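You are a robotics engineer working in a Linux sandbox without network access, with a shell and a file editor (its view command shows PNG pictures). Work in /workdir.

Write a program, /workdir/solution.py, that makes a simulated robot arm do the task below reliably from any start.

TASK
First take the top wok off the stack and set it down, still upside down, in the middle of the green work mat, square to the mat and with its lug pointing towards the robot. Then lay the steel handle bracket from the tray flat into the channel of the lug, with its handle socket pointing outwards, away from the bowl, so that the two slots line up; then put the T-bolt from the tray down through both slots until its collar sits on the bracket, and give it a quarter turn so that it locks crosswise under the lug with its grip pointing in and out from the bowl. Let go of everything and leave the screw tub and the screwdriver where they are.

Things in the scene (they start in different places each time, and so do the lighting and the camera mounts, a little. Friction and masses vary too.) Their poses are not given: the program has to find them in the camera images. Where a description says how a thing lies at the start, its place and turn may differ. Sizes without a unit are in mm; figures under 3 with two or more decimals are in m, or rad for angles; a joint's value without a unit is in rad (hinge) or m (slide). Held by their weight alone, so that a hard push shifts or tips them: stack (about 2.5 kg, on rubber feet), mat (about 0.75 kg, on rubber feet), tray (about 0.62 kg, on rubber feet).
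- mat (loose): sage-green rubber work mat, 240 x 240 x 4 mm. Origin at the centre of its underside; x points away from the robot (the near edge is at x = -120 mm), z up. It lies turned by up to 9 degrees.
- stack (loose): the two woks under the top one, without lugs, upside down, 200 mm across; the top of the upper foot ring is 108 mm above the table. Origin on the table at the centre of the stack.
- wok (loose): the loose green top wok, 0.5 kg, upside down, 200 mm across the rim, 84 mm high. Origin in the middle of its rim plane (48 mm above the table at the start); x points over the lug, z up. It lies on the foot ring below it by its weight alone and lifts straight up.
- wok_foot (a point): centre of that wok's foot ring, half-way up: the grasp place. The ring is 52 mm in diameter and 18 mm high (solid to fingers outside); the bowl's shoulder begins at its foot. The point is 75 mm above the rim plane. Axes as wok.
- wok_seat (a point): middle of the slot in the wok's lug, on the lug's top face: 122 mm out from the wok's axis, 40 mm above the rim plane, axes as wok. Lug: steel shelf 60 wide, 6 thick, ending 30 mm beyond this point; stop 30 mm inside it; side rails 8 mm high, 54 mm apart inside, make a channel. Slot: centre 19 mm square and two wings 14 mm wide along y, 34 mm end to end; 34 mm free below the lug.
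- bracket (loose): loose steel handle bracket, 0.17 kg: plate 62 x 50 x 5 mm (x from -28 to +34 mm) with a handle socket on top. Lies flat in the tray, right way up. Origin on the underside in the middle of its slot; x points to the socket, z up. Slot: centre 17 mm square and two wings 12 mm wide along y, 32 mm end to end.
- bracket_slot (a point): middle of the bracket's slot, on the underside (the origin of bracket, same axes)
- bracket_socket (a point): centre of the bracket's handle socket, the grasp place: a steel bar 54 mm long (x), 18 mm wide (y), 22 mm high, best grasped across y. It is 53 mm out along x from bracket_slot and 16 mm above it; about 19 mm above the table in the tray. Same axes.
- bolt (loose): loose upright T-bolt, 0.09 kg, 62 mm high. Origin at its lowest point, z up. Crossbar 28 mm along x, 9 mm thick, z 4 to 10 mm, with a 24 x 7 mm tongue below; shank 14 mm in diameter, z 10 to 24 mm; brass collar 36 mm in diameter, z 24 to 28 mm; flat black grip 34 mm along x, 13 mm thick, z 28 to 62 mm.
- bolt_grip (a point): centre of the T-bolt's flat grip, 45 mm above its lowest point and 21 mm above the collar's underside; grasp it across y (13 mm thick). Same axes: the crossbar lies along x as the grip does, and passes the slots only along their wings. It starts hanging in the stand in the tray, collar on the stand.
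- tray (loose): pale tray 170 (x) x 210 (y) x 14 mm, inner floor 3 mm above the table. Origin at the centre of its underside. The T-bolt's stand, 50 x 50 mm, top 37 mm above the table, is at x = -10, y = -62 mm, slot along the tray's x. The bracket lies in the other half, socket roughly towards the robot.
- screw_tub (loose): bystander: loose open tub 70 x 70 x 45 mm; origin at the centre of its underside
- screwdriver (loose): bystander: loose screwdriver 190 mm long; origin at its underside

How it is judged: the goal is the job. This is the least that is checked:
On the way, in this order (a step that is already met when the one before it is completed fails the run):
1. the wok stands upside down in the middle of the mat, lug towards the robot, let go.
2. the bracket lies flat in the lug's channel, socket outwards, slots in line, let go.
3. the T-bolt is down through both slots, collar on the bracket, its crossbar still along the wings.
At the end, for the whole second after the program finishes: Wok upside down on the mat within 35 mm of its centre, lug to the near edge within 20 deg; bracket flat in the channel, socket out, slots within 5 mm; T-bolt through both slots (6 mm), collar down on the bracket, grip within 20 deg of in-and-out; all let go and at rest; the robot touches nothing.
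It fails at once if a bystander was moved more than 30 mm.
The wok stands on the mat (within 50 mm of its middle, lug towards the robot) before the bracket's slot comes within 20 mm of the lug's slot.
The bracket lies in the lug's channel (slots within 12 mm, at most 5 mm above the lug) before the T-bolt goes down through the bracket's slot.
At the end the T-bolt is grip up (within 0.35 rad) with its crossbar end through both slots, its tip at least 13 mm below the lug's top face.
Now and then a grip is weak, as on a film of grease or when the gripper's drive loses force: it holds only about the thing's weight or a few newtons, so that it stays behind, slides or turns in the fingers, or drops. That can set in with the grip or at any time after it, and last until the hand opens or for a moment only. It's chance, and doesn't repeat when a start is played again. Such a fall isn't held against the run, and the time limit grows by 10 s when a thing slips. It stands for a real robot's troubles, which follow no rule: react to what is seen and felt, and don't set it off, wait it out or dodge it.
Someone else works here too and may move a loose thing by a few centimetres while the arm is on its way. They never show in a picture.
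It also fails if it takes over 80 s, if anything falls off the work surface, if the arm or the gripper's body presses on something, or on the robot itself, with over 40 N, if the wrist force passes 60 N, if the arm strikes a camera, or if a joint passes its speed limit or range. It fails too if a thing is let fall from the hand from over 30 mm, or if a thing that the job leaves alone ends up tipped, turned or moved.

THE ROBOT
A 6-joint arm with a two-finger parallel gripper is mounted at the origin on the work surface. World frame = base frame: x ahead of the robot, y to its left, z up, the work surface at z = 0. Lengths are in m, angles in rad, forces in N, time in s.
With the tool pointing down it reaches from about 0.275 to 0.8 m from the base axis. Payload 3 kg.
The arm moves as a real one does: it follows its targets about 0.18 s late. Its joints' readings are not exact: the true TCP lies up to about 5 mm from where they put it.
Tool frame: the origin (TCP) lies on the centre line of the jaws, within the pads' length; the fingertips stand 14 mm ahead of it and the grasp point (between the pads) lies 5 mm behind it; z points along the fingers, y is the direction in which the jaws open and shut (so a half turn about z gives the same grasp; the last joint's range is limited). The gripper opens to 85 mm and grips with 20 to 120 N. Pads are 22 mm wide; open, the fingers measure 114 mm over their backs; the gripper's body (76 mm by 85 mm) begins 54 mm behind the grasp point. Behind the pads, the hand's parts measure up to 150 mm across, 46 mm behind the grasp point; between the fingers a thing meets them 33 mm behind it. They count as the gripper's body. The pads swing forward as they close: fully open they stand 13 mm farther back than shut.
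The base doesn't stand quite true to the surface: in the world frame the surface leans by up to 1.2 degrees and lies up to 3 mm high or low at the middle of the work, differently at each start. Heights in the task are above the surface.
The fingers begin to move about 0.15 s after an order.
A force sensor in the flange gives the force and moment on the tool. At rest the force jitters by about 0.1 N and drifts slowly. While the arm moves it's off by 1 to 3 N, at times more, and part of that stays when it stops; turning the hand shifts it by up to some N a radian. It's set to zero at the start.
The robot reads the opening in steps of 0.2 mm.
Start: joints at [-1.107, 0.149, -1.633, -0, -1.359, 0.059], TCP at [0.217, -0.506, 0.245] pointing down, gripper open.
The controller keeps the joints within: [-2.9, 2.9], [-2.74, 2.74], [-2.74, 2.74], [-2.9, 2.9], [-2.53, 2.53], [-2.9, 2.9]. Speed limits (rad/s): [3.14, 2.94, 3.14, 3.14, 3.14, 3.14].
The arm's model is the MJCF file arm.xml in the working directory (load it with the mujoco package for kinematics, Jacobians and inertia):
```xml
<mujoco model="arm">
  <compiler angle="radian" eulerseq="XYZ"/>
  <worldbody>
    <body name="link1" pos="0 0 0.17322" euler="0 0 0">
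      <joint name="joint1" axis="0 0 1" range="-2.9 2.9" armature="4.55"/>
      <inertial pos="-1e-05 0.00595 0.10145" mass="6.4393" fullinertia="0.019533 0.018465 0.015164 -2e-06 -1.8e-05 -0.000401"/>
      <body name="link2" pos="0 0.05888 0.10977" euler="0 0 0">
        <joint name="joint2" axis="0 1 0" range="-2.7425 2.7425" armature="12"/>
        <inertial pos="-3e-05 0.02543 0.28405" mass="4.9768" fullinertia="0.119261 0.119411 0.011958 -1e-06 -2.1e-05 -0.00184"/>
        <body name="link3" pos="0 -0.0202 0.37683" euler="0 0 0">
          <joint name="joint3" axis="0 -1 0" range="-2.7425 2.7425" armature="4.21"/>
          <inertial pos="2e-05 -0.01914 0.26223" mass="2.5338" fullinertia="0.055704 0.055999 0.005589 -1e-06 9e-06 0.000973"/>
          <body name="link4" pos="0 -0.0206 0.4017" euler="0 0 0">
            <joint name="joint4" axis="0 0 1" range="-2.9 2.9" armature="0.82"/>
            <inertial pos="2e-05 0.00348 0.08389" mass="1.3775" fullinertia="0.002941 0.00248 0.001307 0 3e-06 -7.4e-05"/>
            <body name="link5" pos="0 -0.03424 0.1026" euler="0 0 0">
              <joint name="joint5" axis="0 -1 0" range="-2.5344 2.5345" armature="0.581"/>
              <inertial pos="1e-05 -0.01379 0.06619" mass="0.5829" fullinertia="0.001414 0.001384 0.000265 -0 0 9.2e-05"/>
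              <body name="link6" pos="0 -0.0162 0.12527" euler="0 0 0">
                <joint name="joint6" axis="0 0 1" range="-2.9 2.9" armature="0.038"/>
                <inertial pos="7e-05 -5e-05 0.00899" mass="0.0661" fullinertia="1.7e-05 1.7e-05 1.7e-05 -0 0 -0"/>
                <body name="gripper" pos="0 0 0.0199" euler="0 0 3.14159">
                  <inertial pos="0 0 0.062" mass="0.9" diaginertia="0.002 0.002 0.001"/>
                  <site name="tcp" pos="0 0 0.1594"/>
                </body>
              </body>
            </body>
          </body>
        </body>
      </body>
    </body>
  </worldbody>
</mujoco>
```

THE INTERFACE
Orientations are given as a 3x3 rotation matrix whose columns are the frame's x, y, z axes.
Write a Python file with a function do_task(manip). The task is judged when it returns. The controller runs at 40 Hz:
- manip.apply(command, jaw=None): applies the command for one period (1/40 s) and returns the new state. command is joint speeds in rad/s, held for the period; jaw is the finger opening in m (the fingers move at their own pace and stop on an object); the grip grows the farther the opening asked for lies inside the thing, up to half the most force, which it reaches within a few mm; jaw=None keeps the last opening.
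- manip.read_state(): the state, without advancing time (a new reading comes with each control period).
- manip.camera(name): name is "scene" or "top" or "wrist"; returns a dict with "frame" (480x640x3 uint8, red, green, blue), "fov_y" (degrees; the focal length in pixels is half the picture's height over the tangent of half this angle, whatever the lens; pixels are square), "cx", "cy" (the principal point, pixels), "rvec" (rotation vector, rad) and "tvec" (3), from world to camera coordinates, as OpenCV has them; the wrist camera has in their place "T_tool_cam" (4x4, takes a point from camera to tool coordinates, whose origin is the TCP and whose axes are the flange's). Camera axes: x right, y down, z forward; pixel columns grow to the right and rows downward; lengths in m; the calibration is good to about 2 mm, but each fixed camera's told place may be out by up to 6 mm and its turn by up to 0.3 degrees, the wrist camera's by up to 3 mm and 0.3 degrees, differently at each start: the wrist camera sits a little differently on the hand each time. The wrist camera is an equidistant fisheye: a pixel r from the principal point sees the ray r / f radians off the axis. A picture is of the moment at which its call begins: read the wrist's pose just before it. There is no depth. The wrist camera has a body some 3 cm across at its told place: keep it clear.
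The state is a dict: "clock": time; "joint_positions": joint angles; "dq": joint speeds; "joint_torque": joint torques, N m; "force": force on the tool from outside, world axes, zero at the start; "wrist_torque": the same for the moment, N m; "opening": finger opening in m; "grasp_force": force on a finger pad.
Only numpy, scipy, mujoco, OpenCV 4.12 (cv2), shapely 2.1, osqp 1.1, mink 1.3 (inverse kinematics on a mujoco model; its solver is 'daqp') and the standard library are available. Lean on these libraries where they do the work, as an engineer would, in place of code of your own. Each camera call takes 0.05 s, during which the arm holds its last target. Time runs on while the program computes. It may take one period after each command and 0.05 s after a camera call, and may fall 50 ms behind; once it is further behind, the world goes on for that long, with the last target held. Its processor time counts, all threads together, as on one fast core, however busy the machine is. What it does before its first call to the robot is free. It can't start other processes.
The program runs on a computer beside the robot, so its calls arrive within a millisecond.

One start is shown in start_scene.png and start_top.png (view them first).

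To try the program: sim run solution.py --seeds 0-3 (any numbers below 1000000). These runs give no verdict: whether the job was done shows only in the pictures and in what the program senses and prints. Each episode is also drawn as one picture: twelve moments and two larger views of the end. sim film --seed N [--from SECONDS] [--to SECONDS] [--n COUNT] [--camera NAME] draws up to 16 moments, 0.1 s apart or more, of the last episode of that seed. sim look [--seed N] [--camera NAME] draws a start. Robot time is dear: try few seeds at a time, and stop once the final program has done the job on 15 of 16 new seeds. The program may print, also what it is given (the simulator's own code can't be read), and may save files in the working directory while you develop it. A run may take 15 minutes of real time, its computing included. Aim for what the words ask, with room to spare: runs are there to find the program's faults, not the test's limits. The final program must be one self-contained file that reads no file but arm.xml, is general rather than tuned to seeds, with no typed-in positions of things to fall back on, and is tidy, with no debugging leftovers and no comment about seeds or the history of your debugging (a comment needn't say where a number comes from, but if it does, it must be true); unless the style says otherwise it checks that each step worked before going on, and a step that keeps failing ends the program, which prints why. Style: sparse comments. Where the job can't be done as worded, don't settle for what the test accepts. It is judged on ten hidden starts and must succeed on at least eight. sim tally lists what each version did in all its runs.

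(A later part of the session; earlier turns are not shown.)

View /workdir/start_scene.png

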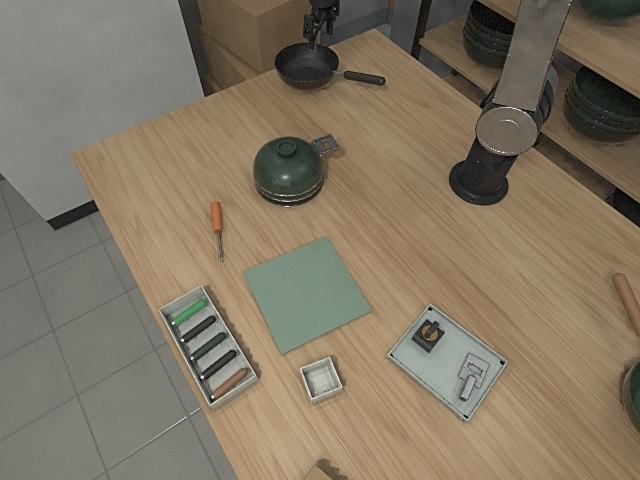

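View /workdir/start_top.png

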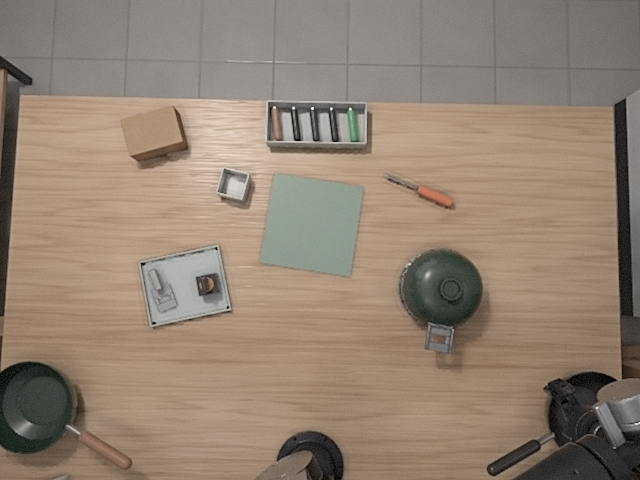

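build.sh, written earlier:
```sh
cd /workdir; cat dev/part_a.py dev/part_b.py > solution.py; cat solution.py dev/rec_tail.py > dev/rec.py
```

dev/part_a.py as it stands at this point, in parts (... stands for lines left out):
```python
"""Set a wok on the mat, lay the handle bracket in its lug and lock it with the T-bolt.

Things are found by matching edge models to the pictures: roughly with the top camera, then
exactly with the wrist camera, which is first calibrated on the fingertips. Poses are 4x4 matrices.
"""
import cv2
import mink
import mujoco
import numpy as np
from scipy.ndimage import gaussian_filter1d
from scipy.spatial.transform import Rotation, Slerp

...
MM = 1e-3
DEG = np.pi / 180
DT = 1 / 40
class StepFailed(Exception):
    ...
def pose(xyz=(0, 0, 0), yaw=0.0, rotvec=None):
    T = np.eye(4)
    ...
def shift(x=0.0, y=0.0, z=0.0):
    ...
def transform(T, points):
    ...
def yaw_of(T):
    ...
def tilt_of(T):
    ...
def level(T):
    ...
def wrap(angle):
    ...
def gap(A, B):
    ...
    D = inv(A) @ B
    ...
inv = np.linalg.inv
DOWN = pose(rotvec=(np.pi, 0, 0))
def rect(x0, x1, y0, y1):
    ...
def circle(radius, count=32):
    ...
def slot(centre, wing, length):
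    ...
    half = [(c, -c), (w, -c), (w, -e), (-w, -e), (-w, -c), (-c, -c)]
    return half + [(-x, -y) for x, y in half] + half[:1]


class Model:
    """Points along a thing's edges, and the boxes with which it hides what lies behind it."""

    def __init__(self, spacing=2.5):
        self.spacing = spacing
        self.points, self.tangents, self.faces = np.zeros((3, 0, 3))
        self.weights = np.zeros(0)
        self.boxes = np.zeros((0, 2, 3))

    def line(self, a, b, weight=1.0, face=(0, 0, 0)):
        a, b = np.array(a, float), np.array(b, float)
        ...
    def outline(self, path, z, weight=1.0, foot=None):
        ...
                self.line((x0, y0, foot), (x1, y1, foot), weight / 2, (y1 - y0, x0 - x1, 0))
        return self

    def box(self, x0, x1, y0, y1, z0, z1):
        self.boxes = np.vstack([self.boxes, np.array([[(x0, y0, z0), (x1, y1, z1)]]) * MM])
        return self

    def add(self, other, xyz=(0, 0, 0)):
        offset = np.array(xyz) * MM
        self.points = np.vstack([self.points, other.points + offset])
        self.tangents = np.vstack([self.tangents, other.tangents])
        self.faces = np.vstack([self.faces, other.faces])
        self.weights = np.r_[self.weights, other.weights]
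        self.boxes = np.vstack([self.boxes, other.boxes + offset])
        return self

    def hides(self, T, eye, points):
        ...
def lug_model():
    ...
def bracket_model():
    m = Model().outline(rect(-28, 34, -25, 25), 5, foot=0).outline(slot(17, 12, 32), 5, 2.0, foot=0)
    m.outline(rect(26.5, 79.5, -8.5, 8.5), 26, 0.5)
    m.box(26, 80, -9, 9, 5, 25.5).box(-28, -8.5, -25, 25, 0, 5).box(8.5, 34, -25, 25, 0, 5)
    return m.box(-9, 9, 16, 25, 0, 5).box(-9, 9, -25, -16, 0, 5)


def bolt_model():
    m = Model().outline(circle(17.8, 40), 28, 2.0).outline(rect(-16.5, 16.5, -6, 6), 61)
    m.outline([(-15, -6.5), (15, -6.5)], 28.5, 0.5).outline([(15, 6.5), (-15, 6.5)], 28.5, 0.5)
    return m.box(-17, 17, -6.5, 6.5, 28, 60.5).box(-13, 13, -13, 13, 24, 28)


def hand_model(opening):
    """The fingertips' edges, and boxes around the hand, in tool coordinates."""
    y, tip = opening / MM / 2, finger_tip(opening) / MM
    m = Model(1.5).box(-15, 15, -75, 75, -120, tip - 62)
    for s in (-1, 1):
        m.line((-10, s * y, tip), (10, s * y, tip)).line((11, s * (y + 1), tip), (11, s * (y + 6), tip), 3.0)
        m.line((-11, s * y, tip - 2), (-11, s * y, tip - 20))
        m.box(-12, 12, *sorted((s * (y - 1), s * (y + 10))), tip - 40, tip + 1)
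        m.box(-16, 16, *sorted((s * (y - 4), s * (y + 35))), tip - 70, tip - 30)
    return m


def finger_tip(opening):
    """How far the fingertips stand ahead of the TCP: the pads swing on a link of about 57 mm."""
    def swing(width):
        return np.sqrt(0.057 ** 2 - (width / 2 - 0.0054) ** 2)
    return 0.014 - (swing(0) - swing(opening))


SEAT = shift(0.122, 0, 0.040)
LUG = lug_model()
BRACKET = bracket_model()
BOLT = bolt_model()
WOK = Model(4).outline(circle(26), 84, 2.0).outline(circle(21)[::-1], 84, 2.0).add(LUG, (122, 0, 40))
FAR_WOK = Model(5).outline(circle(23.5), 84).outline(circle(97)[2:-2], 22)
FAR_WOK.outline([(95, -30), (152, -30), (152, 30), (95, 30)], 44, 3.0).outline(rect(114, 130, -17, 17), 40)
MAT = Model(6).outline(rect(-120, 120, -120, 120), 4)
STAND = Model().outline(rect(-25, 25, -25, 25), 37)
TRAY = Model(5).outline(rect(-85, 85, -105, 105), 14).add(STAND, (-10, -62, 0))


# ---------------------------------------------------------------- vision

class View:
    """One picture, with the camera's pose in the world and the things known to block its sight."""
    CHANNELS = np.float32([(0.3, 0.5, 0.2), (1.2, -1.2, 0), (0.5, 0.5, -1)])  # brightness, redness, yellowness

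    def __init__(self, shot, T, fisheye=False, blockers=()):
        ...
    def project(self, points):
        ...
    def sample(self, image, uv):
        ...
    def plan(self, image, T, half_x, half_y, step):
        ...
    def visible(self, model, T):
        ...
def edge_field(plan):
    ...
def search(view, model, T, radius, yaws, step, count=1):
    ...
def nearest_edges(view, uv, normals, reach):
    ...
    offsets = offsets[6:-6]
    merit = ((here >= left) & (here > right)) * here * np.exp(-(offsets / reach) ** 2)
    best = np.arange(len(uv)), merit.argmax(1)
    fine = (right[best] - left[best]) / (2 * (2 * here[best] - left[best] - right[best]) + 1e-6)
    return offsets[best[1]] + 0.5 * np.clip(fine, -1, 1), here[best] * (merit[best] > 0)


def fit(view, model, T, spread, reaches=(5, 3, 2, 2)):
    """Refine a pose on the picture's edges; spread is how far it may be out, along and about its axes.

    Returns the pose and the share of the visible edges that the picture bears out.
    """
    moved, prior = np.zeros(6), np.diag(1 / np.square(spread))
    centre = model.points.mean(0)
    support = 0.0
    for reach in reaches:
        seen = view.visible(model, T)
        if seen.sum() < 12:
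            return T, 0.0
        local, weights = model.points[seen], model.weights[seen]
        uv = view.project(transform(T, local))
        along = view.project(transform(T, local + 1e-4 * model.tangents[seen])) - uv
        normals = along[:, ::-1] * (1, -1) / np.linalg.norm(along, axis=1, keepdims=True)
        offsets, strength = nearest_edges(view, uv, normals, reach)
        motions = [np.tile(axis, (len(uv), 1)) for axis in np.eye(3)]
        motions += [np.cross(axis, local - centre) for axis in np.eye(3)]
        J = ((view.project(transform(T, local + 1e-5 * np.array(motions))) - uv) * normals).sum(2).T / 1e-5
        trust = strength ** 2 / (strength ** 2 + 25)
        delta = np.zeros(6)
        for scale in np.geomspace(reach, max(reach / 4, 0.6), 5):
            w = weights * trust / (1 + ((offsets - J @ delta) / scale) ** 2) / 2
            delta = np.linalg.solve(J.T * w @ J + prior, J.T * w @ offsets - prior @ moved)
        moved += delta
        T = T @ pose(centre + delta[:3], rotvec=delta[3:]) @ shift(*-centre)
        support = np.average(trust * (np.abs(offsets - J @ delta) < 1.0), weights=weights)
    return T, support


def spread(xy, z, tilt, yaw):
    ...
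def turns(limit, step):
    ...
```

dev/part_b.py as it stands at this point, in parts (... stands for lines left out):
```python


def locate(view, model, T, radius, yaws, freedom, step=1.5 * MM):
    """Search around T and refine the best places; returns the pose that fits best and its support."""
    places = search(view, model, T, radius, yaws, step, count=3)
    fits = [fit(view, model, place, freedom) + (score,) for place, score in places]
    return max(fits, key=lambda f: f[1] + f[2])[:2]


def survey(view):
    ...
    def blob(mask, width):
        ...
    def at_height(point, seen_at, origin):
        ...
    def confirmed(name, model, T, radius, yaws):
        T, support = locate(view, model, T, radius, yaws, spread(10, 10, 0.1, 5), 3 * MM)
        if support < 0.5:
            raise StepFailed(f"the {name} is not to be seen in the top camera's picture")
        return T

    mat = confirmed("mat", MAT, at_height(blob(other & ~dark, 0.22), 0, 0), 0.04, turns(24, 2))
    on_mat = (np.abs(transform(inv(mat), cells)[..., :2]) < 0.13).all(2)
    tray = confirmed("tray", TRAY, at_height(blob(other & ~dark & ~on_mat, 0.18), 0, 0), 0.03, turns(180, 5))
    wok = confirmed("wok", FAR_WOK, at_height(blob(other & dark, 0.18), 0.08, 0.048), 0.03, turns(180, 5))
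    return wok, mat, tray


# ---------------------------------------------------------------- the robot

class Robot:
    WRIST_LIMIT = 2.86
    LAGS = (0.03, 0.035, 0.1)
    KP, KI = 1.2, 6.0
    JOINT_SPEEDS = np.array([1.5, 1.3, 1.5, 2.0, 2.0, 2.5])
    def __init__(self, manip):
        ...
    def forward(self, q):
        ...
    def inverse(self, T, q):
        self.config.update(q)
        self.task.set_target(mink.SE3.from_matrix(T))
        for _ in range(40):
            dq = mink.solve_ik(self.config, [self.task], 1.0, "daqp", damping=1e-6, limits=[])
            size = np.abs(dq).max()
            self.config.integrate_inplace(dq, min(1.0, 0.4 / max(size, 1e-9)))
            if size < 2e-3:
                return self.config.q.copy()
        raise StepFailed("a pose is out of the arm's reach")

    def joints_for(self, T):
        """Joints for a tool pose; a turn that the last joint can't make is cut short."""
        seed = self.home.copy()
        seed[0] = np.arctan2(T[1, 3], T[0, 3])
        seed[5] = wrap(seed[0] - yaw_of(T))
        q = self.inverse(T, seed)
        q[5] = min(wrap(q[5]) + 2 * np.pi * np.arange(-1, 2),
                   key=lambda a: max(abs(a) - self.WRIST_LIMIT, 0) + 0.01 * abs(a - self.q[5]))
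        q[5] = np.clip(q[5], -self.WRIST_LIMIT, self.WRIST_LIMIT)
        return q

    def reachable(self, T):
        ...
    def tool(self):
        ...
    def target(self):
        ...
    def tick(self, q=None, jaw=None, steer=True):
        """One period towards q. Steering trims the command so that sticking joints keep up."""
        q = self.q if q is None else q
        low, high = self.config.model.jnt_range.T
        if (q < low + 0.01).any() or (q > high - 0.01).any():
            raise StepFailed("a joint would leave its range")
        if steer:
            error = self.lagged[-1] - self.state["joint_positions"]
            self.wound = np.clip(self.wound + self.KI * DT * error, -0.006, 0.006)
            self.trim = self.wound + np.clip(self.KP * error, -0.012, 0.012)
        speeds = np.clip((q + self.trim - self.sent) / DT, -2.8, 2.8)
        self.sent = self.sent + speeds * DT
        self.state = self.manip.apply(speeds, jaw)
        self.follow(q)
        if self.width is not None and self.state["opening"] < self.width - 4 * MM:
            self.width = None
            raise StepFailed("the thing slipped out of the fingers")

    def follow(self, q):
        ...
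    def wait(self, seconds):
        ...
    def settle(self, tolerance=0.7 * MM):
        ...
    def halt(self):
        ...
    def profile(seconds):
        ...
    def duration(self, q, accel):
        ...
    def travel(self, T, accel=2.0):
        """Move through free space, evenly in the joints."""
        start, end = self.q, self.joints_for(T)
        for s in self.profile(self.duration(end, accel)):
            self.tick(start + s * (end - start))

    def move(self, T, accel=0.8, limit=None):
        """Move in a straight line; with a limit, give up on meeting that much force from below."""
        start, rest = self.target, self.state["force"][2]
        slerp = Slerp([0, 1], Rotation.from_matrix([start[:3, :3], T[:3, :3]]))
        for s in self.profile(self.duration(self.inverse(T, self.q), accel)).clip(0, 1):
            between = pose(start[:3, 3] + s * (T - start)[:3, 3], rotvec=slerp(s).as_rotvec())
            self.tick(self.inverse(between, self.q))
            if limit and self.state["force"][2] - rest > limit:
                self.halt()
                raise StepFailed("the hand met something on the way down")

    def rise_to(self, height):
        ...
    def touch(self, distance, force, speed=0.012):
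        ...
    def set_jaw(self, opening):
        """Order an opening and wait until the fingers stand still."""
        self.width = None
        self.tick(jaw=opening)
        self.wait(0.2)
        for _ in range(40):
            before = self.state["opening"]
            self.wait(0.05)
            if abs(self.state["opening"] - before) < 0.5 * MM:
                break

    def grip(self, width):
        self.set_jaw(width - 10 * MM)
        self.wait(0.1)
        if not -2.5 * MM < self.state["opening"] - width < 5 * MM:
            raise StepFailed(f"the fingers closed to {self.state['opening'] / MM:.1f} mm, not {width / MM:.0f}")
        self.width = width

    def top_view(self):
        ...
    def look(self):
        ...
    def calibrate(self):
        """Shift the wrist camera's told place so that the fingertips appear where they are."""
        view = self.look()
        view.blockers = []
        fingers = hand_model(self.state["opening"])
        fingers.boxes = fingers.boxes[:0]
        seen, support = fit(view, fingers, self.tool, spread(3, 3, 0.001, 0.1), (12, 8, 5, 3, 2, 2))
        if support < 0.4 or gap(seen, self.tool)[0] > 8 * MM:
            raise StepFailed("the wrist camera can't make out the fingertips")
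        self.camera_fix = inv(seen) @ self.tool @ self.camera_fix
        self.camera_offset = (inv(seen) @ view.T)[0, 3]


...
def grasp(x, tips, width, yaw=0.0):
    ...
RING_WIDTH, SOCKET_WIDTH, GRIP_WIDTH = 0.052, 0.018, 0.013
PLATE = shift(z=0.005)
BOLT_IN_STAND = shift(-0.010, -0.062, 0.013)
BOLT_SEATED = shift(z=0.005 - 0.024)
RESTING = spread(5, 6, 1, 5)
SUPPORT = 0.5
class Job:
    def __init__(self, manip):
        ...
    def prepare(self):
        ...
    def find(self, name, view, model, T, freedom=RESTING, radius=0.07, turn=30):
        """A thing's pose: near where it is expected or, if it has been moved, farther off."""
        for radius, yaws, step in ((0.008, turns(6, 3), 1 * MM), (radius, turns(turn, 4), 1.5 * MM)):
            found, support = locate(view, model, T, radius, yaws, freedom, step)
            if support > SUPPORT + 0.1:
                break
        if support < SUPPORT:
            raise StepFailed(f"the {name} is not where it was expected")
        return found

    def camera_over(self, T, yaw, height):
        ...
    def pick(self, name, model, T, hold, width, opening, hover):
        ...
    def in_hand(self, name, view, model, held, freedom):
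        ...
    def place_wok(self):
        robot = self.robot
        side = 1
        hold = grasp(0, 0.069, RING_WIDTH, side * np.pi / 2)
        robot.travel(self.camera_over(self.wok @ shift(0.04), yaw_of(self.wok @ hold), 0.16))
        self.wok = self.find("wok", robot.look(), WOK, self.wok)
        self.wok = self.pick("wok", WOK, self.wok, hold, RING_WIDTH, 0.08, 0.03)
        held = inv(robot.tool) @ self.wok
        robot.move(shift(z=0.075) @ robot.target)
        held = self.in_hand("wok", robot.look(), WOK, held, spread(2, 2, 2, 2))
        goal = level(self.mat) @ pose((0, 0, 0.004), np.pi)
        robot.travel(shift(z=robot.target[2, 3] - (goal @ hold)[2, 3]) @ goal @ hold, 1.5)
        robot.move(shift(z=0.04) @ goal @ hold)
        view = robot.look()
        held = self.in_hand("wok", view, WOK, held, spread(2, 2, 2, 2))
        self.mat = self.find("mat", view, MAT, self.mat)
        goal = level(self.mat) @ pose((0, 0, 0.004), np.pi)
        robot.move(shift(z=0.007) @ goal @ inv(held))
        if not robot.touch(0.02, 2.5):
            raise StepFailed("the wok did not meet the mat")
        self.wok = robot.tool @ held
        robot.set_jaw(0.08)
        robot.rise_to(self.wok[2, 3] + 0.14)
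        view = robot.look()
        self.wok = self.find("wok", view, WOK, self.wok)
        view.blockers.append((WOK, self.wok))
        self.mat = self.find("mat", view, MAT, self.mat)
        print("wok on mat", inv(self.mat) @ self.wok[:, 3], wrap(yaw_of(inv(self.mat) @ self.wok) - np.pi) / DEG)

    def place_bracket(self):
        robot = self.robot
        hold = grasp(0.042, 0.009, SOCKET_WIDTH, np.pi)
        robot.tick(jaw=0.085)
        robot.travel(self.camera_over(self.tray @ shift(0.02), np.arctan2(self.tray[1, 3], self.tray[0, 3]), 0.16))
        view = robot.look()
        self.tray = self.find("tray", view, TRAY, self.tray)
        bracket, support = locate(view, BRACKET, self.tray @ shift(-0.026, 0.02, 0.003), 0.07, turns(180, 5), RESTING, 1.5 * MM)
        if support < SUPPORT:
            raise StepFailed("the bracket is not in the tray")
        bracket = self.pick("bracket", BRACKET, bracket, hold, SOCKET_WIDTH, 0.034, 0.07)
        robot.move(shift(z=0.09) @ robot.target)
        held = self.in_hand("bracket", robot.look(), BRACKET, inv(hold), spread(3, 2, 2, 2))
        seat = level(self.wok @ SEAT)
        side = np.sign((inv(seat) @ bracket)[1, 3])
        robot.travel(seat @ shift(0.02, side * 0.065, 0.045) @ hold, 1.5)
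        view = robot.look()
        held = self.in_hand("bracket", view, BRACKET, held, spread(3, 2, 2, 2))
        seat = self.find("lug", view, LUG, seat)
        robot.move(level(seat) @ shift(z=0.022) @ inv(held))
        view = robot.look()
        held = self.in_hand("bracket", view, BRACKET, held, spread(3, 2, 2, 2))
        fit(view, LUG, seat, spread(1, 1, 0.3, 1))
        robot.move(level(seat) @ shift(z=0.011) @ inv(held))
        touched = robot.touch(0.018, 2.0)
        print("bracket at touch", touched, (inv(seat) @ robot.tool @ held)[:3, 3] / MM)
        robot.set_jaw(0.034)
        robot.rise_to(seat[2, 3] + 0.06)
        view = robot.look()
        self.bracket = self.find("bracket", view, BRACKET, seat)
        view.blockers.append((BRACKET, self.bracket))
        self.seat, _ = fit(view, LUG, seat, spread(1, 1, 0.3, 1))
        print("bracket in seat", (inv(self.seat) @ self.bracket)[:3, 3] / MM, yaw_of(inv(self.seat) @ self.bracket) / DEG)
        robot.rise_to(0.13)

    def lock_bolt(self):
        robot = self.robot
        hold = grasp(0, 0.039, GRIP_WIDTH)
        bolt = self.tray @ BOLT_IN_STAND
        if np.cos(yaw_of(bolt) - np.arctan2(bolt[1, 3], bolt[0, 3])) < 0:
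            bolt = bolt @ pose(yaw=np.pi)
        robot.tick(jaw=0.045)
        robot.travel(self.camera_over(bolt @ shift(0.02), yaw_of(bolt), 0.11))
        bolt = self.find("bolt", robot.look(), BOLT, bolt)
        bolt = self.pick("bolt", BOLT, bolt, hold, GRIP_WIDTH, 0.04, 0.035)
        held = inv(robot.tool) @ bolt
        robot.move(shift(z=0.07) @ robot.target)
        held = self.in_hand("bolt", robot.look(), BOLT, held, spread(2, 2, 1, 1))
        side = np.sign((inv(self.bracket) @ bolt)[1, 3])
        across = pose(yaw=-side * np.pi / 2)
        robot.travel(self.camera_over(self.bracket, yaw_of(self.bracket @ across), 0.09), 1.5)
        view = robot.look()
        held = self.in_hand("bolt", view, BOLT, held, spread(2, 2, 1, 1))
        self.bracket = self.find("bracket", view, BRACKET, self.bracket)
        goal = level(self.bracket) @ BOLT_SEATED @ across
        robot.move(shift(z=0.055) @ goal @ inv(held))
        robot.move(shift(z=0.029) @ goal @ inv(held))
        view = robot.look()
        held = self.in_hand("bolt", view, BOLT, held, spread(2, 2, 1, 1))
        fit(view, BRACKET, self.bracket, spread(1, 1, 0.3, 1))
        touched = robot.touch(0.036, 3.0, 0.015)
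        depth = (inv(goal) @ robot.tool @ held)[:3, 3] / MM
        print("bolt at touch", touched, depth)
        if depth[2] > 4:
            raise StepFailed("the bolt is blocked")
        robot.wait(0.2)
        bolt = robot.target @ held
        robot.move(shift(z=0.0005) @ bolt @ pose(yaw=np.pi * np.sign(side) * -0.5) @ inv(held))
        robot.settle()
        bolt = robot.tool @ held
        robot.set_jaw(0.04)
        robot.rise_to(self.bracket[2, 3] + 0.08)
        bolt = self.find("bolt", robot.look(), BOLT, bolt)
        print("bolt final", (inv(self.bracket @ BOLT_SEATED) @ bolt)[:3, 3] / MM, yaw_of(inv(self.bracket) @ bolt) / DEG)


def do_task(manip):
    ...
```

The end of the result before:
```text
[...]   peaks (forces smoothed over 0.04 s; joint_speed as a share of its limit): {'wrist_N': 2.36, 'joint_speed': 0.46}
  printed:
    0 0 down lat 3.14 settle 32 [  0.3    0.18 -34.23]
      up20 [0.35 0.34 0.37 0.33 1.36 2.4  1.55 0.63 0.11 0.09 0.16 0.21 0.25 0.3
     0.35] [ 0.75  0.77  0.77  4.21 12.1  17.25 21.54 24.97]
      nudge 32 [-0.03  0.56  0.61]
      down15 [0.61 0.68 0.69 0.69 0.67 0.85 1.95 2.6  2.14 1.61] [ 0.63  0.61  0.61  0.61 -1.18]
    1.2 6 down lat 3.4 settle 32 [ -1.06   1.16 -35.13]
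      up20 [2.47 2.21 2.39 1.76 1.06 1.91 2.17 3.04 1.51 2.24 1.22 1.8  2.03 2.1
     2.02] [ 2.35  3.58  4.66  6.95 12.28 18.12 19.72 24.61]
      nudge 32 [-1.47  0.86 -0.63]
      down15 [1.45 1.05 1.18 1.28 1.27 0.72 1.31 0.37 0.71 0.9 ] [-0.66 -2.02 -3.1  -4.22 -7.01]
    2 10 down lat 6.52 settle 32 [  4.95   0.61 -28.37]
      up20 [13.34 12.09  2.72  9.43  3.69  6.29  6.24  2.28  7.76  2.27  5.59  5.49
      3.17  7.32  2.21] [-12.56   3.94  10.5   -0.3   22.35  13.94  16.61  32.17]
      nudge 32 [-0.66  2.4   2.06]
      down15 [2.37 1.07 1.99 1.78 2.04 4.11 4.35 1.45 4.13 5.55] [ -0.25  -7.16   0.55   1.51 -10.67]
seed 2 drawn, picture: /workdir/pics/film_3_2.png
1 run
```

```bash
cd /workdir; python - <<'E'
s=open('dev/part_a.py').read()
s=s.replace('''    def __init__(self, spacing=2.5):
        self.spacing = spacing
''','''    def __init__(self, spacing=2.5, reaches=(5, 3, 3, 2, 2)):
        self.spacing, self.reaches = spacing, reaches
''')
s=s.replace('''    def add(self, other''','''    def disc(self, radius, z0, z1):
        for angle in np.arange(15, 90, 15) * DEG:
            x, y = radius * np.cos(angle), radius * np.sin(angle)
            self.box(-x, x, -y, y, z0, z1)
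        return self

    def add(self, other''')
a=s.index('def bolt_model'); b=s.index('def hand_model')
s=s[:a]+'''def bolt_model():
    m = Model().outline(circle(17.7, 40), 28, 2.0, foot=24).outline(rect(-16.5, 16.5, -6.1, 6.1), 61)
    m.outline([(-15, -6.5), (15, -6.5)], 28.5, 0.5).outline([(15, 6.5), (-15, 6.5)], 28.5, 0.5)
    for s in (-1, 1):
        m.line((14 * s, -4.5, 4), (14 * s, 4.5, 4), 3.0, (s, 0, 0))
    return m.box(-17, 17, -6.5, 6.5, 28, 60.5).disc(17.5, 24, 28)


def wok_model():
    m = Model(4).outline(circle(25.4), 84, 2.0).outline(circle(21.3)[::-1], 84, 2.0).add(LUG, (122, 0, 40))
    return m.disc(103, 0, 22).disc(88, 0, 45)


def far_wok_model():
    """The wok as the top camera can make it out."""
    m = Model(5).outline(circle(23.5), 84).outline(circle(97)[2:-2], 22).outline(rect(114, 130, -17, 17), 40)
    return m.outline([(95, -30), (152, -30), (152, 30), (95, 30)], 44, 3.0)


'''+s[b:]
s=s.replace("m = Model(1.5).box(-15","m = Model(1.5, (12, 8, 5, 3, 2, 2)).box(-15")
a=s.index('SEAT = '); b=s.index('# ---------------------------------------------------------------- vision')
s=s[:a]+'''LUG = lug_model()
BRACKET = bracket_model()
BOLT = bolt_model()
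WOK = wok_model()
FAR_WOK = far_wok_model()
MAT = Model(6, (14, 10, 6, 3, 2)).outline(rect(-120, 120, -120, 120), 4)
STAND = Model().outline(rect(-25, 25, -25, 25), 37)
TRAY = Model(5, (8, 5, 3, 2)).outline(rect(-85, 85, -105, 105), 14).add(STAND, (-10, -62, 0))
HANGING_BOLT = Model().add(BOLT).add(STAND, (0, 0, -13))


'''+s[b:]
s=s.replace("def fit(view, model, T, spread, reaches=(5, 3, 2, 2)):","def fit(view, model, T, freedom):").replace("spread is how far","freedom is how far").replace("np.square(spread)","np.square(freedom)").replace("for reach in reaches:","for reach in model.reaches:")
open('dev/part_a.py','w').write(s)

s=open('dev/part_b.py').read()
s=s[:s.index('# ---------------------------------------------------------------- the robot')].replace("spread(10, 10, 0.1, 5)","spread(10, 4, 0.1, 5)")
open('dev/part_b.py','w').write(s)
E
cat > dev/part_c.py <<'E'
# ---------------------------------------------------------------- the robot

class Robot:
    """The joints stick whenever they reverse, so exact moves go on in the direction of the move before."""
    WRIST_LIMIT = 2.87
    JOINT_SPEEDS = np.array([1.5, 1.3, 1.5, 2.0, 2.0, 2.5])

    def __init__(self, manip):
        self.manip = manip
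        self.config = mink.Configuration(mujoco.MjModel.from_xml_path("arm.xml"))
        self.task = mink.FrameTask("tcp", "site", position_cost=1.0, orientation_cost=1.0)
        self.state = manip.read_state()
        self.q = np.array(self.state["joint_positions"])
        self.home = self.q.copy()
        self.camera_fix, self.camera_offset = np.eye(4), 0.0
        self.width = None  # the opening at which a thing is held

    def forward(self, q):
        self.config.update(q)
        return self.config.get_transform_frame_to_world("tcp", "site").as_matrix()

    def inverse(self, T, q):
        self.config.update(q)
        self.task.set_target(mink.SE3.from_matrix(T))
        for _ in range(40):
            dq = mink.solve_ik(self.config, [self.task], 1.0, "daqp", damping=1e-6, limits=[])
            size = np.abs(dq).max()
            self.config.integrate_inplace(dq, min(1.0, 0.4 / max(size, 1e-9)))
            if size < 2e-3:
                return self.config.q.copy()
        raise StepFailed("a pose is out of the arm's reach")

    def joints_for(self, T):
        """Joints for a tool pose; a turn that the last joint can't make is cut short."""
        seed = self.home.copy()
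        seed[0] = np.arctan2(T[1, 3], T[0, 3])
        seed[5] = wrap(seed[0] - yaw_of(T))
        q = self.inverse(T, seed)
        q[5] = min(wrap(q[5]) + 2 * np.pi * np.arange(-1, 2),
                   key=lambda a: max(abs(a) - self.WRIST_LIMIT, 0) + 0.01 * abs(a - self.q[5]))
        q[5] = np.clip(q[5], -self.WRIST_LIMIT, self.WRIST_LIMIT)
        return q

    def reachable(self, T):
        return self.forward(self.joints_for(T))

    @property
    def tool(self):
        return self.forward(np.array(self.state["joint_positions"]))

    @property
    def target(self):
        return self.forward(self.q)

    @property
    def push(self):
        return self.state["force"][2]

    def tick(self, q=None, jaw=None):
        q = self.q if q is None else q
        if (np.abs(q) > self.config.model.jnt_range[:, 1] - 0.015).any():
            raise StepFailed("a joint would leave its range")
        speeds = np.clip((q - self.q) / DT, -2.7, 2.7)
        self.q = self.q + speeds * DT
        self.state = self.manip.apply(speeds, jaw)
        if self.width is not None and self.state["opening"] < self.width - 4 * MM:
            self.width = None
            raise StepFailed("the thing slipped out of the fingers")

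    def step_to(self, T):
        self.tick(self.inverse(T, self.q))

    def wait(self, seconds):
        for _ in range(round(seconds / DT)):
            self.tick()

    def settle(self, tolerance=1.5 * MM):
        for _ in range(32):
            distance, angle = gap(self.tool, self.target)
            if distance < tolerance and angle < 6 * tolerance and np.abs(self.state["dq"]).max() < 0.03:
                break
            self.tick()

    @staticmethod
    def profile(seconds):
        u = np.linspace(0, 1, int(seconds / DT) + 2)[1:]
        return np.minimum(u ** 3 * (10 - 15 * u + 6 * u ** 2), 1)

    def duration(self, q, accel):
        distance = gap(self.target, self.forward(q))[0]
        turn = (np.abs(q - self.q) / self.JOINT_SPEEDS).max()
        return max(0.2, np.sqrt(5.8 * distance / accel), 1.88 * turn, np.sqrt(1.2 * turn))

    def travel(self, T, accel=2.0):
        """Move through free space, evenly in the joints."""
        start, end = self.q, self.joints_for(T)
        for s in self.profile(self.duration(end, accel)):
            self.tick(start + s * (end - start))

    def move(self, T, accel=0.8, limit=np.inf):
        """Move in a straight line, giving up on meeting more than the limit of force from below."""
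        start, rest = self.target, self.push
        slerp = Slerp([0, 1], Rotation.from_matrix([start[:3, :3], T[:3, :3]]))
        for s in self.profile(self.duration(self.inverse(T, self.q), accel)):
            self.step_to(pose(start[:3, 3] + s * (T - start)[:3, 3], rotvec=slerp(s).as_rotvec()))
            if self.push - rest > limit:
                self.step_to(shift(z=3 * MM) @ self.tool)
                raise StepFailed("the hand met something on the way down")

    def rise_to(self, height):
        if height > self.target[2, 3] + MM:
            self.move(shift(z=height - self.target[2, 3]) @ self.target)

    def weigh(self):
        """The upward force on the hand, once it stands still."""
        self.settle()
        readings = []
        for _ in range(4):
            self.tick()
            readings.append(self.push)
        return np.mean(readings)

    def creep(self, legs, stop=lambda: False):
        """Go straight up or down in legs of (rise, speed). Halts and returns True if stop() says so."""
        start, z = self.target, 0.0
        for rise, speed in legs:
            count = max(1, round(abs(rise) / speed / DT))
            for _ in range(count):
                z += rise / count
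                self.step_to(shift(z=z) @ start)
                if stop():
                    self.step_to(shift(z=self.tool[2, 3] - start[2, 3] - 0.5 * MM * np.sign(rise)) @ start)
                    return True
        return False

    def touch(self, expected, margin=0.008, speed=0.016):
        """Go down until something pushes back, slowest around the expected distance."""
        rest = self.weigh()
        legs = [(-max(expected - MM, 0), speed), (-margin - 2.5 * MM, speed / 2)]
        return self.creep(legs, lambda: self.push - rest > 2.2)

    def set_jaw(self, opening):
        """Order an opening and wait until the fingers stand still."""
        self.width = None
        self.tick(jaw=opening)
        self.wait(0.2)
        for _ in range(40):
            before = self.state["opening"]
            self.wait(0.05)
            if abs(self.state["opening"] - before) < 0.5 * MM:
                break

    def grip(self, width):
        self.set_jaw(width - 10 * MM)
        if not -3.5 * MM < self.state["opening"] - width < 6 * MM:
            raise StepFailed(f"the fingers closed to {self.state['opening'] / MM:.1f} mm, not {width / MM:.0f}")
        self.width = width - MM

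    def top_view(self):
        shot = self.manip.camera("top")
        return View(shot, inv(pose(np.ravel(shot["tvec"]), rotvec=np.ravel(shot["rvec"]))))

    def look(self):
        self.settle(2 * MM)
        self.state = self.manip.read_state()
        shot, tool = self.manip.camera("wrist"), self.tool
        T = tool @ self.camera_fix @ np.array(shot["T_tool_cam"])
        return View(shot, T, fisheye=True, blockers=[(hand_model(self.state["opening"]), tool)])

    def look_down_on(self, T, yaw, height, accel=2.0):
        """Put the wrist camera straight over T, the TCP that much above it, and take a picture."""
        self.travel(pose(T[:3, 3] + (0, 0, height), yaw) @ shift(-self.camera_offset) @ DOWN, accel)
        return self.look()

    def calibrate(self):
        """Shift the wrist camera's told place so that the fingertips appear where they are."""
        view = self.look()
        fingers, tool = view.blockers.pop()
        fingers.boxes = fingers.boxes[:0]
        seen, support = fit(view, fingers, tool, spread(3, 3, 0.001, 0.1))
        if support < 0.4 or gap(seen, tool)[0] > 8 * MM:
            raise StepFailed("the wrist camera can't make out the fingertips")
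        self.camera_fix = inv(seen) @ tool @ self.camera_fix
        self.camera_offset = (inv(seen) @ view.T)[0, 3]


E
cat > dev/part_d.py <<'E'
# ---------------------------------------------------------------- the job

SEAT = shift(0.122, 0, 0.040)
ON_MAT = pose((0, 0, 0.004), np.pi)
IN_STAND = shift(-0.010, -0.062, 0.013)
SEATED = shift(z=0.005 - 0.024)
RESTING = spread(5, 6, 1, 5)
FALLEN = spread(8, 12, 12, 8)
SURE, LIKELY = 0.68, 0.55  # support of a fit


class Part:
    """A thing to be carried: where it is grasped, and how it may slide (mm) or pivot (degrees) in the pads."""

    def __init__(self, name, model, width, opening, x, tips, yaw, freedom, slides, pivots):
        self.name, self.model, self.width, self.opening, self.freedom = name, model, width, opening, freedom
        self.grasp = pose((x, 0, tips + finger_tip(width)), yaw) @ DOWN
        self.slips = [shift(z=slide * MM) @ pose(rotvec=(0, -pivot * DEG, 0)) for slide in slides for pivot in pivots]


WOK_PART = Part("wok", WOK, 0.052, 0.08, 0, 0.070, np.pi / 2, spread(2, 3, 2, 2), (0, 5, 10), (-6, 0, 6))
BRACKET_PART = Part("bracket", BRACKET, 0.018, 0.034, 0.040, 0.009, np.pi, spread(3, 3, 3, 2),
                    (0, 6), (0, 7, 14, 22, 32, 45, 60))
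BOLT_PART = Part("bolt", BOLT, 0.013, 0.04, 0, 0.039, 0, np.r_[2 * MM, MM, 2 * MM, 0.1 * DEG, DEG, 0.2 * DEG],
                 (0, 4, 8, 12, 16), (-16, -8, 0, 8, 16))


def steadied(T, within=3 * DEG):
    """The pose without its tilt, if that is too small to be told from the measuring error."""
    return level(T) if tilt_of(T) < within else T


def bearing(T):
    return np.arctan2(T[1, 3], T[0, 3])


def facing(T, yaw):
    """T or its half turn, whichever points more nearly along yaw."""
    return T if np.cos(yaw_of(T) - yaw) >= 0 else T @ pose(yaw=np.pi)


def misfit(T, goal):
    """How far T is from the goal: sideways, upwards, and in turn."""
    D = inv(goal) @ T
    return np.hypot(D[0, 3], D[1, 3]), D[2, 3], abs(yaw_of(D))


def find(name, view, model, T, radius=0.07, turn=32):
    """A resting thing's pose: where it is expected or, if it has been moved, somewhere near."""
    best = locate(view, model, T, 0.008, turns(6, 3), RESTING, 1 * MM)
    if best[1] < SURE:
        best = max(best, locate(view, model, T, radius, turns(turn, 4), RESTING), key=lambda f: f[1])
    if best[1] < LIKELY:
        raise StepFailed(f"the {name} is not where it was expected")
    return best[0]


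def find_wok(view, T):
    lug = find("wok", view, LUG, T @ SEAT)
    return fit(view, WOK, lug @ inv(SEAT), spread(2, 2, 1.5, 1))[0]


class Job:
    def __init__(self, manip):
        self.robot = Robot(manip)
        self.step = self.prepare
        self.part = self.held = None  # the part last grasped, and its pose in the hand
        self.lost = None  # where that part was when a try failed

    # ---- handling

    def approach(self, part, T, hover, finder):
        """Hover over a part until it is seen to be under the fingers; returns its pose."""
        robot = self.robot
        robot.tick(jaw=part.opening)
        for _ in range(4):
            robot.travel(shift(z=hover) @ robot.reachable(steadied(T, 6 * DEG) @ part.grasp))
            before, T = T, finder(robot.look(), T)
            if gap(before, T)[0] < 8 * MM:
                goal = robot.reachable(steadied(T, 6 * DEG) @ part.grasp)
                robot.move(shift(z=hover * 0.6) @ goal, limit=10)
                return T, goal
        raise StepFailed(f"the {part.name} does not keep still")

    def grasp(self, part, T):
        self.part, self.held, self.lost = part, inv(self.robot.tool) @ T, None
        self.robot.grip(part.width)

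    def measure_held(self, view):
        """Update the held part's pose in the hand; returns how far it has slid and turned since."""
        part, tool, before = self.part, self.robot.tool, self.held

        def tried(held):
            return locate(view, part.model, tool @ held, 0.005, turns(2, 2), part.freedom, 0.8 * MM, count=1)

        T, support = tried(before)
        if support < SURE or gap(tool @ before, T)[0] > 2.5 * MM:
            options = [(T, support)] + [tried(slip @ inv(part.grasp)) for slip in part.slips]
            T, support = max(options, key=lambda f: f[1])
        if support < LIKELY:
            self.held = None
            raise StepFailed(f"the {part.name} has turned away in the fingers")
        view.blockers.append((part.model, T))
        self.held = inv(tool) @ T
        return gap(before, self.held)

    def lift_off(self, rise):
        """Lift a little and see that the part has come along."""
        self.robot.creep([(rise, 0.03)])
        slid, turned = self.measure_held(self.robot.look())
        if slid > 5 * MM or turned > 5 * DEG:
            raise StepFailed(f"the {self.part.name} stayed behind")

    def release(self, rise):
        T = self.robot.tool @ self.held
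        self.robot.set_jaw(self.part.opening)
        self.robot.rise_to(self.robot.target[2, 3] + rise)
        return T

    def recover(self):
        """After a failed try: set down what is still held, and get the hand clear."""
        robot = self.robot
        if robot.width is not None:
            if self.part is BRACKET_PART:
                self.lay_bracket_back()
            elif self.part is BOLT_PART:
                self.hang_bolt_back()
            else:
                robot.touch(robot.target[2, 3] - 0.06, speed=0.03)
        if self.part is not None and self.lost is None:
            self.lost = robot.tool @ inv(self.part.grasp)
        robot.set_jaw(max(robot.state["opening"], self.part.opening if self.part else 0))
        robot.rise_to(0.16)

    # ---- the steps

    def prepare(self):
        self.wok, self.mat, self.tray = survey(self.robot.top_view())
        self.robot.calibrate()
        self.step = self.place_wok

    def place_wok(self):
        robot, part = self.robot, WOK_PART
        robot.tick(jaw=part.opening)
        if self.part is part:
            self.wok = self.seek_wok()
        else:
            self.wok = find_wok(robot.look_down_on(self.wok @ shift(0.04), yaw_of(self.wok @ part.grasp), 0.16), self.wok)
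        self.wok, at = self.approach(part, self.wok, 0.03, find_wok)
        robot.move(at, 0.4, limit=10)
        robot.settle()
        self.grasp(part, self.wok)
        self.lift_off(0.012)
        goal = level(self.mat) @ ON_MAT
        near = misfit(self.wok, goal)[0] < 0.06
        robot.rise_to(at[2, 3] + (0.03 if near else 0.075))
        robot.travel(shift(z=robot.target[2, 3] - (goal @ part.grasp)[2, 3]) @ goal @ part.grasp, 1.5)
        robot.move(shift(z=0.035) @ goal @ part.grasp)
        view = robot.look()
        self.measure_held(view)
        self.mat = find("mat", view, MAT, self.mat, turn=16)
        goal = level(self.mat) @ ON_MAT
        robot.move(shift(z=0.008) @ goal @ inv(self.held), 0.4, limit=8)
        if not robot.touch(0.008, 0.015, 0.025):
            raise StepFailed("the wok did not meet the mat")
        self.wok = self.release(0.06)
        view = robot.look()
        self.wok = find_wok(view, self.wok)
        self.check_wok(view, 0.012, 5 * DEG)
        self.part, self.step = None, self.place_bracket

    def seek_wok(self):
        """Find the wok again after it has slipped or was set down wrongly."""
        near = level(self.lost)
        near[2, 3] = self.mat[2, 3]
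        view = self.robot.look_down_on(near @ shift(0.05), yaw_of(near @ WOK_PART.grasp), 0.28)
        best = None, 0.0
        for height in (0.002, 0.048, 0.025, -0.02):
            found = locate(view, LUG, near @ shift(z=height) @ SEAT, 0.13, turns(60, 6), FALLEN, 2 * MM)
            best = max(best, found, key=lambda f: f[1])
            if best[1] > SURE:
                break
        if best[1] < LIKELY:
            raise StepFailed("the wok is not to be found")
        return fit(view, WOK, best[0] @ inv(SEAT), spread(4, 4, 4, 2))[0]

    def check_wok(self, view, distance, angle):
        view.blockers.append((WOK, self.wok))
        self.mat = find("mat", view, MAT, self.mat, turn=16)
        off, _, turned = misfit(self.wok, self.mat @ ON_MAT)
        print("wok on mat", misfit(self.wok, self.mat @ ON_MAT))
        if off > distance or turned > angle or tilt_of(self.wok) > 5 * DEG:
            self.step = self.place_wok
            raise StepFailed(f"the wok is {off / MM:.0f} mm and {turned / DEG:.0f} degrees off the mat's middle")

    def follow_seat(self, view, seat):
        """Take note of where the lug is now; if the wok has been moved, see that it is still in place."""
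        moved = misfit(seat, self.wok @ SEAT)
        self.wok = level(seat) @ inv(SEAT)
        if moved[0] > 0.01 or moved[2] > 4 * DEG:
            self.check_wok(view, 0.022, 10 * DEG)

    def seek_bracket(self):
        robot = self.robot
        robot.tick(jaw=0.085)
        places = [self.tray @ shift(0, 0.02, 0.003)]
        if self.part is BRACKET_PART:
            places.insert(0, shift(*self.lost[:2, 3], self.tray[2, 3] + 0.002))
        for place in places:
            view = robot.look_down_on(place, bearing(place), 0.17)
            for near, radius, freedom in ((place, 0.11, RESTING), (self.wok @ SEAT, 0.03, FALLEN), (place, 0.15, FALLEN)):
                T, support = locate(view, BRACKET, level(near), radius, turns(180, 6), freedom, 2 * MM, count=4)
                if support > SURE - 0.05:
                    return T
        raise StepFailed("the bracket is not to be found lying right way up")

    def place_bracket(self):
        robot, part = self.robot, BRACKET_PART
        bracket, at = self.approach(part, self.seek_bracket(), 0.08, lambda view, T: find("bracket", view, BRACKET, T))
        if bracket[2, 3] < self.tray[2, 3] + 0.02:
            self.bracket_bed = level(at @ inv(part.grasp))
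        robot.move(at, 0.4, limit=10)
        robot.settle()
        self.grasp(part, at @ inv(part.grasp))
        self.lift_off(0.015)
        seat = level(self.wok @ SEAT)
        side = np.sign((inv(seat) @ bracket)[1, 3])
        beside = seat @ shift(0.02, side * 0.065, 0.048) @ part.grasp
        robot.rise_to(max(beside[2, 3], self.tray[2, 3] + 0.112))
        robot.travel(beside, 1.5)
        view = robot.look()
        self.measure_bracket(view)
        seat = find("lug", view, LUG, seat)
        self.follow_seat(view, seat)
        robot.move(level(seat) @ shift(z=0.038) @ inv(self.held))
        robot.move(level(seat) @ shift(z=0.022) @ inv(self.held), 0.4)
        view = robot.look()
        self.measure_bracket(view)
        seen, support = fit(view, LUG, seat, spread(1, 0.5, 0.1, 0.5))
        print("lug at hover", (inv(seat) @ seen)[:3, 3] / MM, support)
        robot.move(level(seat) @ shift(z=0.011) @ inv(self.held), 0.3, limit=6)
        touched = robot.touch(0.011)
        print("bracket at touch", touched, (inv(seat) @ robot.tool @ self.held)[:3, 3] / MM)
        if not touched:
            raise StepFailed("the bracket did not meet the lug")
        bracket = self.release(0.045)
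        view = robot.look()
        self.bracket = find("bracket", view, BRACKET, bracket)
        self.check_bracket(view, seat)
        robot.rise_to(self.tray[2, 3] + 0.125)
        self.part, self.step = None, self.insert_bolt

    def measure_bracket(self, view):
        self.measure_held(view)
        if gap(self.held, inv(BRACKET_PART.grasp))[1] > 20 * DEG:
            raise StepFailed("the bracket has tipped in the fingers")

    def check_bracket(self, view, seat):
        view.blockers.append((BRACKET, self.bracket))
        seat = fit(view, LUG, seat, spread(1, 0.5, 0.1, 0.5))[0]
        off, high, turned = misfit(self.bracket, seat)
        print("bracket in seat", (inv(seat) @ self.bracket)[:3, 3] / MM, turned / DEG, tilt_of(self.bracket) / DEG)
        if off > 3 * MM or high > 3 * MM or turned > 4 * DEG or tilt_of(self.bracket) > 4 * DEG:
            raise StepFailed(f"the bracket is {off / MM:.1f} mm beside and {high / MM:.1f} mm above its seat")
        self.seat_from_bracket = inv(self.bracket) @ seat

    def lay_bracket_back(self):
        """Return the bracket to where it lay; if it hangs tipped, lay it over about its lower edge."""
        robot, bed, grasp = self.robot, self.bracket_bed, BRACKET_PART.grasp
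        tipped = 75 * DEG if self.held is None else gap(self.held, inv(grasp))[1]
        edge = np.array([-0.028, 0, 0])

        def holding_at(angle):
            return bed @ shift(*edge + pose(rotvec=(0, -angle, 0))[:3, :3] @ (grasp[:3, 3] - edge) - grasp[:3, 3]) @ grasp

        if misfit(robot.tool @ inv(grasp), bed)[0] > 0.02:
            over = shift(z=0.095) @ holding_at(tipped)
            robot.rise_to(over[2, 3])
            robot.travel(over, 1.2)
            robot.move(shift(z=0.025) @ holding_at(tipped), limit=8)
        rest = robot.weigh()
        robot.touch(robot.target[2, 3] - holding_at(tipped)[2, 3], 0.03, 0.03)
        if tipped > 15 * DEG:
            robot.tick(jaw=robot.state["opening"] - 0.2 * MM)
            start, path = robot.target, [holding_at(a) for a in np.linspace(tipped, 5 * DEG, 70)]
            for k, T in enumerate(path):
                T = shift(*(start - path[0])[:3, 3] * (1, 1, 1 - k / len(path))) @ T
                if robot.push - rest > 12:
                    T[2, 3] = robot.tool[2, 3]
                robot.step_to(T)
            robot.settle()

    def take_bolt(self):
        robot, part = self.robot, BOLT_PART
        bolt = facing(self.tray @ IN_STAND, bearing(self.tray))
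        robot.tick(jaw=0.05)
        view = robot.look_down_on(bolt @ shift(0.02), yaw_of(bolt), 0.115)
        bolt = find("bolt", view, HANGING_BOLT, bolt)
        if fit(view, BOLT, bolt, RESTING)[1] < LIKELY:
            raise StepFailed("the bolt is not in its stand")
        bolt, at = self.approach(part, bolt, 0.035, lambda view, T: find("bolt", view, HANGING_BOLT, T))
        self.bolt_bed = level(bolt)
        robot.move(shift(z=-0.007) @ at, 0.4, limit=10)
        robot.settle()
        robot.move(shift(z=0.002) @ at)
        rest = robot.weigh()
        self.grasp(part, bolt)
        self.held = shift(*(self.held - inv(part.grasp))[:3, 3] * (1, 0, 1)) @ inv(part.grasp)
        print("before lift", (inv(at) @ robot.tool)[:3, 3] / MM)
        if robot.creep([(0.028, 0.022)], lambda: robot.push - rest < -3.2):
            raise StepFailed("the bolt caught in its stand")
        self.lift_off(0.004)

    def hang_bolt_back(self):
        robot, bed = self.robot, self.bolt_bed
        held = inv(BOLT_PART.grasp) if self.held is None else self.held
        if misfit(robot.tool @ held, bed)[0] > 0.01:
            over = shift(z=0.07) @ bed @ inv(held)
            robot.rise_to(over[2, 3])
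            robot.travel(over, 1.2)
            robot.move(shift(z=0.03) @ bed @ inv(held), 0.4)
        robot.touch((robot.target @ held)[2, 3] - bed[2, 3])

    def insert_bolt(self):
        robot = self.robot
        self.take_bolt()
        side = np.sign((inv(self.bracket) @ self.bolt_bed)[1, 3])
        across = pose(yaw=-side * np.pi / 2)
        robot.rise_to(self.bracket[2, 3] + 0.075)
        for _ in range(3):
            view = robot.look_down_on(self.bracket, yaw_of(self.bracket @ across), 0.03 + self.held[2, 3], 1.5)
            self.measure_held(view)
            self.bracket = find("bracket", view, BRACKET, self.bracket)
            self.follow_seat(view, self.bracket @ self.seat_from_bracket)
            goal = level(self.bracket) @ SEATED @ across
            robot.move(shift(z=0.05) @ goal @ inv(self.bolt_in_hand()))
            robot.move(shift(z=0.036) @ goal @ inv(self.bolt_in_hand()), 0.4)
            view = robot.look()
            self.measure_held(view)
            before, self.bracket = self.bracket, find("bracket", view, BRACKET, self.bracket)
            print("bracket at hover", (inv(before) @ self.bracket)[:3, 3] / MM, "held", self.held[:3, 3] / MM, self.held[0, 2] / DEG)
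            goal = level(self.bracket) @ SEATED @ across
            robot.move(shift(z=0.027) @ goal @ inv(self.bolt_in_hand()), 0.3)
            touched = robot.touch(0.027)
            print("bolt at touch", touched, (inv(goal) @ robot.tool @ self.held)[:3, 3] / MM)
            if touched and misfit(robot.tool @ self.held, goal)[1] < 4 * MM:
                self.bolt, self.step = robot.tool @ self.held, self.turn_bolt
                return
            robot.creep([(0.012, 0.03)])
            robot.rise_to((shift(z=0.05) @ goal @ inv(self.held))[2, 3])
        raise StepFailed("the bolt will not go through the slots")

    def bolt_in_hand(self):
        """The held bolt's pose in the hand, taken as straight unless it clearly leans."""
        return DOWN @ steadied(DOWN @ self.held)

    def turn_bolt(self):
        robot, part = self.robot, BOLT_PART

        def find_bolt(view, T):
            return find("bolt", view, BOLT, level(T), 0.04, 90)

        if robot.width is not None and tilt_of(robot.tool @ DOWN) > 3 * DEG:
            self.bolt = self.release(0.04)
        if robot.width is None:
            self.bolt, at = self.approach(part, facing(self.bolt, bearing(self.bolt)), 0.035, find_bolt)
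            robot.move(at, 0.4, limit=10)
            robot.settle()
            self.grasp(part, self.bolt)
        turn = wrap(yaw_of(facing(self.bracket, bearing(self.bracket))) - yaw_of(robot.target))
        axis = shift(*self.bolt[:3, 3])
        robot.move(axis @ pose(yaw=turn) @ inv(axis) @ robot.target)
        robot.settle()
        self.bolt = self.release(0.045)
        view = robot.look()
        self.bolt = find_bolt(view, self.bolt)
        view.blockers.append((BOLT, self.bolt))
        self.bracket = fit(view, BRACKET, self.bracket, spread(2, 1, 0.3, 1))[0]
        off, high, turned = misfit(facing(self.bolt, yaw_of(self.bracket)), self.bracket @ SEATED)
        print("bolt final", off / MM, high / MM, turned / DEG)
        if off > 4 * MM or high > 3.5 * MM or turned > 8 * DEG:
            raise StepFailed(f"the bolt is {high / MM:.1f} mm high and {turned / DEG:.0f} degrees from locked")
        self.step = None


def do_task(manip):
    job, failures = Job(manip), Counter()
    while job.step is not None:
        name = job.step.__name__
        try:
            job.step()
            print(name, "done at", job.robot.state["clock"])
        except StepFailed as failure:
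            failures[name] += 1
            print(f"{job.robot.state['clock']:.1f} s, {name}: {failure}")
            for _ in range(3):
                try:
                    job.recover()
                    break
                except StepFailed as trouble:
                    print(f"  while getting clear: {trouble}")
            if failures[name] == 4:
                print(f"giving up: {name} keeps failing")
                return
E
sed -i 's/^import cv2$/from collections import Counter\n\nimport cv2/' dev/part_a.py
sed -i 's/freedom, step=1.5 \* MM):/freedom, step=1.5 * MM, count=3):/; s/yaws, step, count=3)$/yaws, step, count)/' dev/part_b.py
sed -i 's#cat dev/part_a.py dev/part_b.py#cat dev/part_[abcd].py#' dev/build.sh; sh dev/build.sh; sim run dev/rec.py --seeds 2-3
```

```text
seed 2: ran (65.17 s, 2.04 s of it while the program computed)
  peaks (forces smoothed over 0.04 s; joint_speed as a share of its limit): {'wrist_N': 34.47, 'joint_speed': 0.72}; upsets: ['mat was moved 19 mm at 8.8 s']
  printed:
    prepare done at 0.5917
    wok on mat (np.float64(0.008321398494320483), np.float64(-0.002440328113092283), np.float64(0.0021647759902336354))
    place_wok done at 13.2417
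    lug at hover [ 0.568 -0.105 -0.351] 0.6548930616008015
    bracket at touch True [-2.276  0.156  6.329]
    bracket in seat [-0.244  0.444  2.814] 0.10967099089252483 0.5990849358908645
    place_bracket done at 25.625
    before lift [ 0.522 -0.224 -2.64 ]
    32.2 s, insert_bolt: the bolt stayed behind
    before lift [ 0.535 -0.163 -2.633]
    42.2 s, insert_bolt: the thing slipped out of the fingers
    before lift [ 0.515  0.249 -2.728]
    49.6 s, insert_bolt: the bolt stayed behind
    before lift [ 0.534 -0.063 -2.648]
    59.7 s, insert_bolt: the bolt stayed behind
    giving up: insert_bolt keeps failing
    rec 7045
seed 3: stopped at 22.09 s: the force at the wrist passed 60 N (22.09 s, 0.95 s of it while the program computed)
  peaks (forces smoothed over 0.04 s; joint_speed as a share of its limit): {'wrist_N': 65.88, 'joint_speed': 0.5}; upsets: ['mat was moved 25 mm at 7.3 s']
  printed:
    prepare done at 0.7583
    11.3 s, place_wok: the wok did not meet the mat
    16.2 s, place_wok: the hand met something on the way down
seed 2 drawn, picture: /workdir/pics/film_5_2.png
seed 3 drawn, picture: /workdir/pics/film_5_3.png
2 run
```

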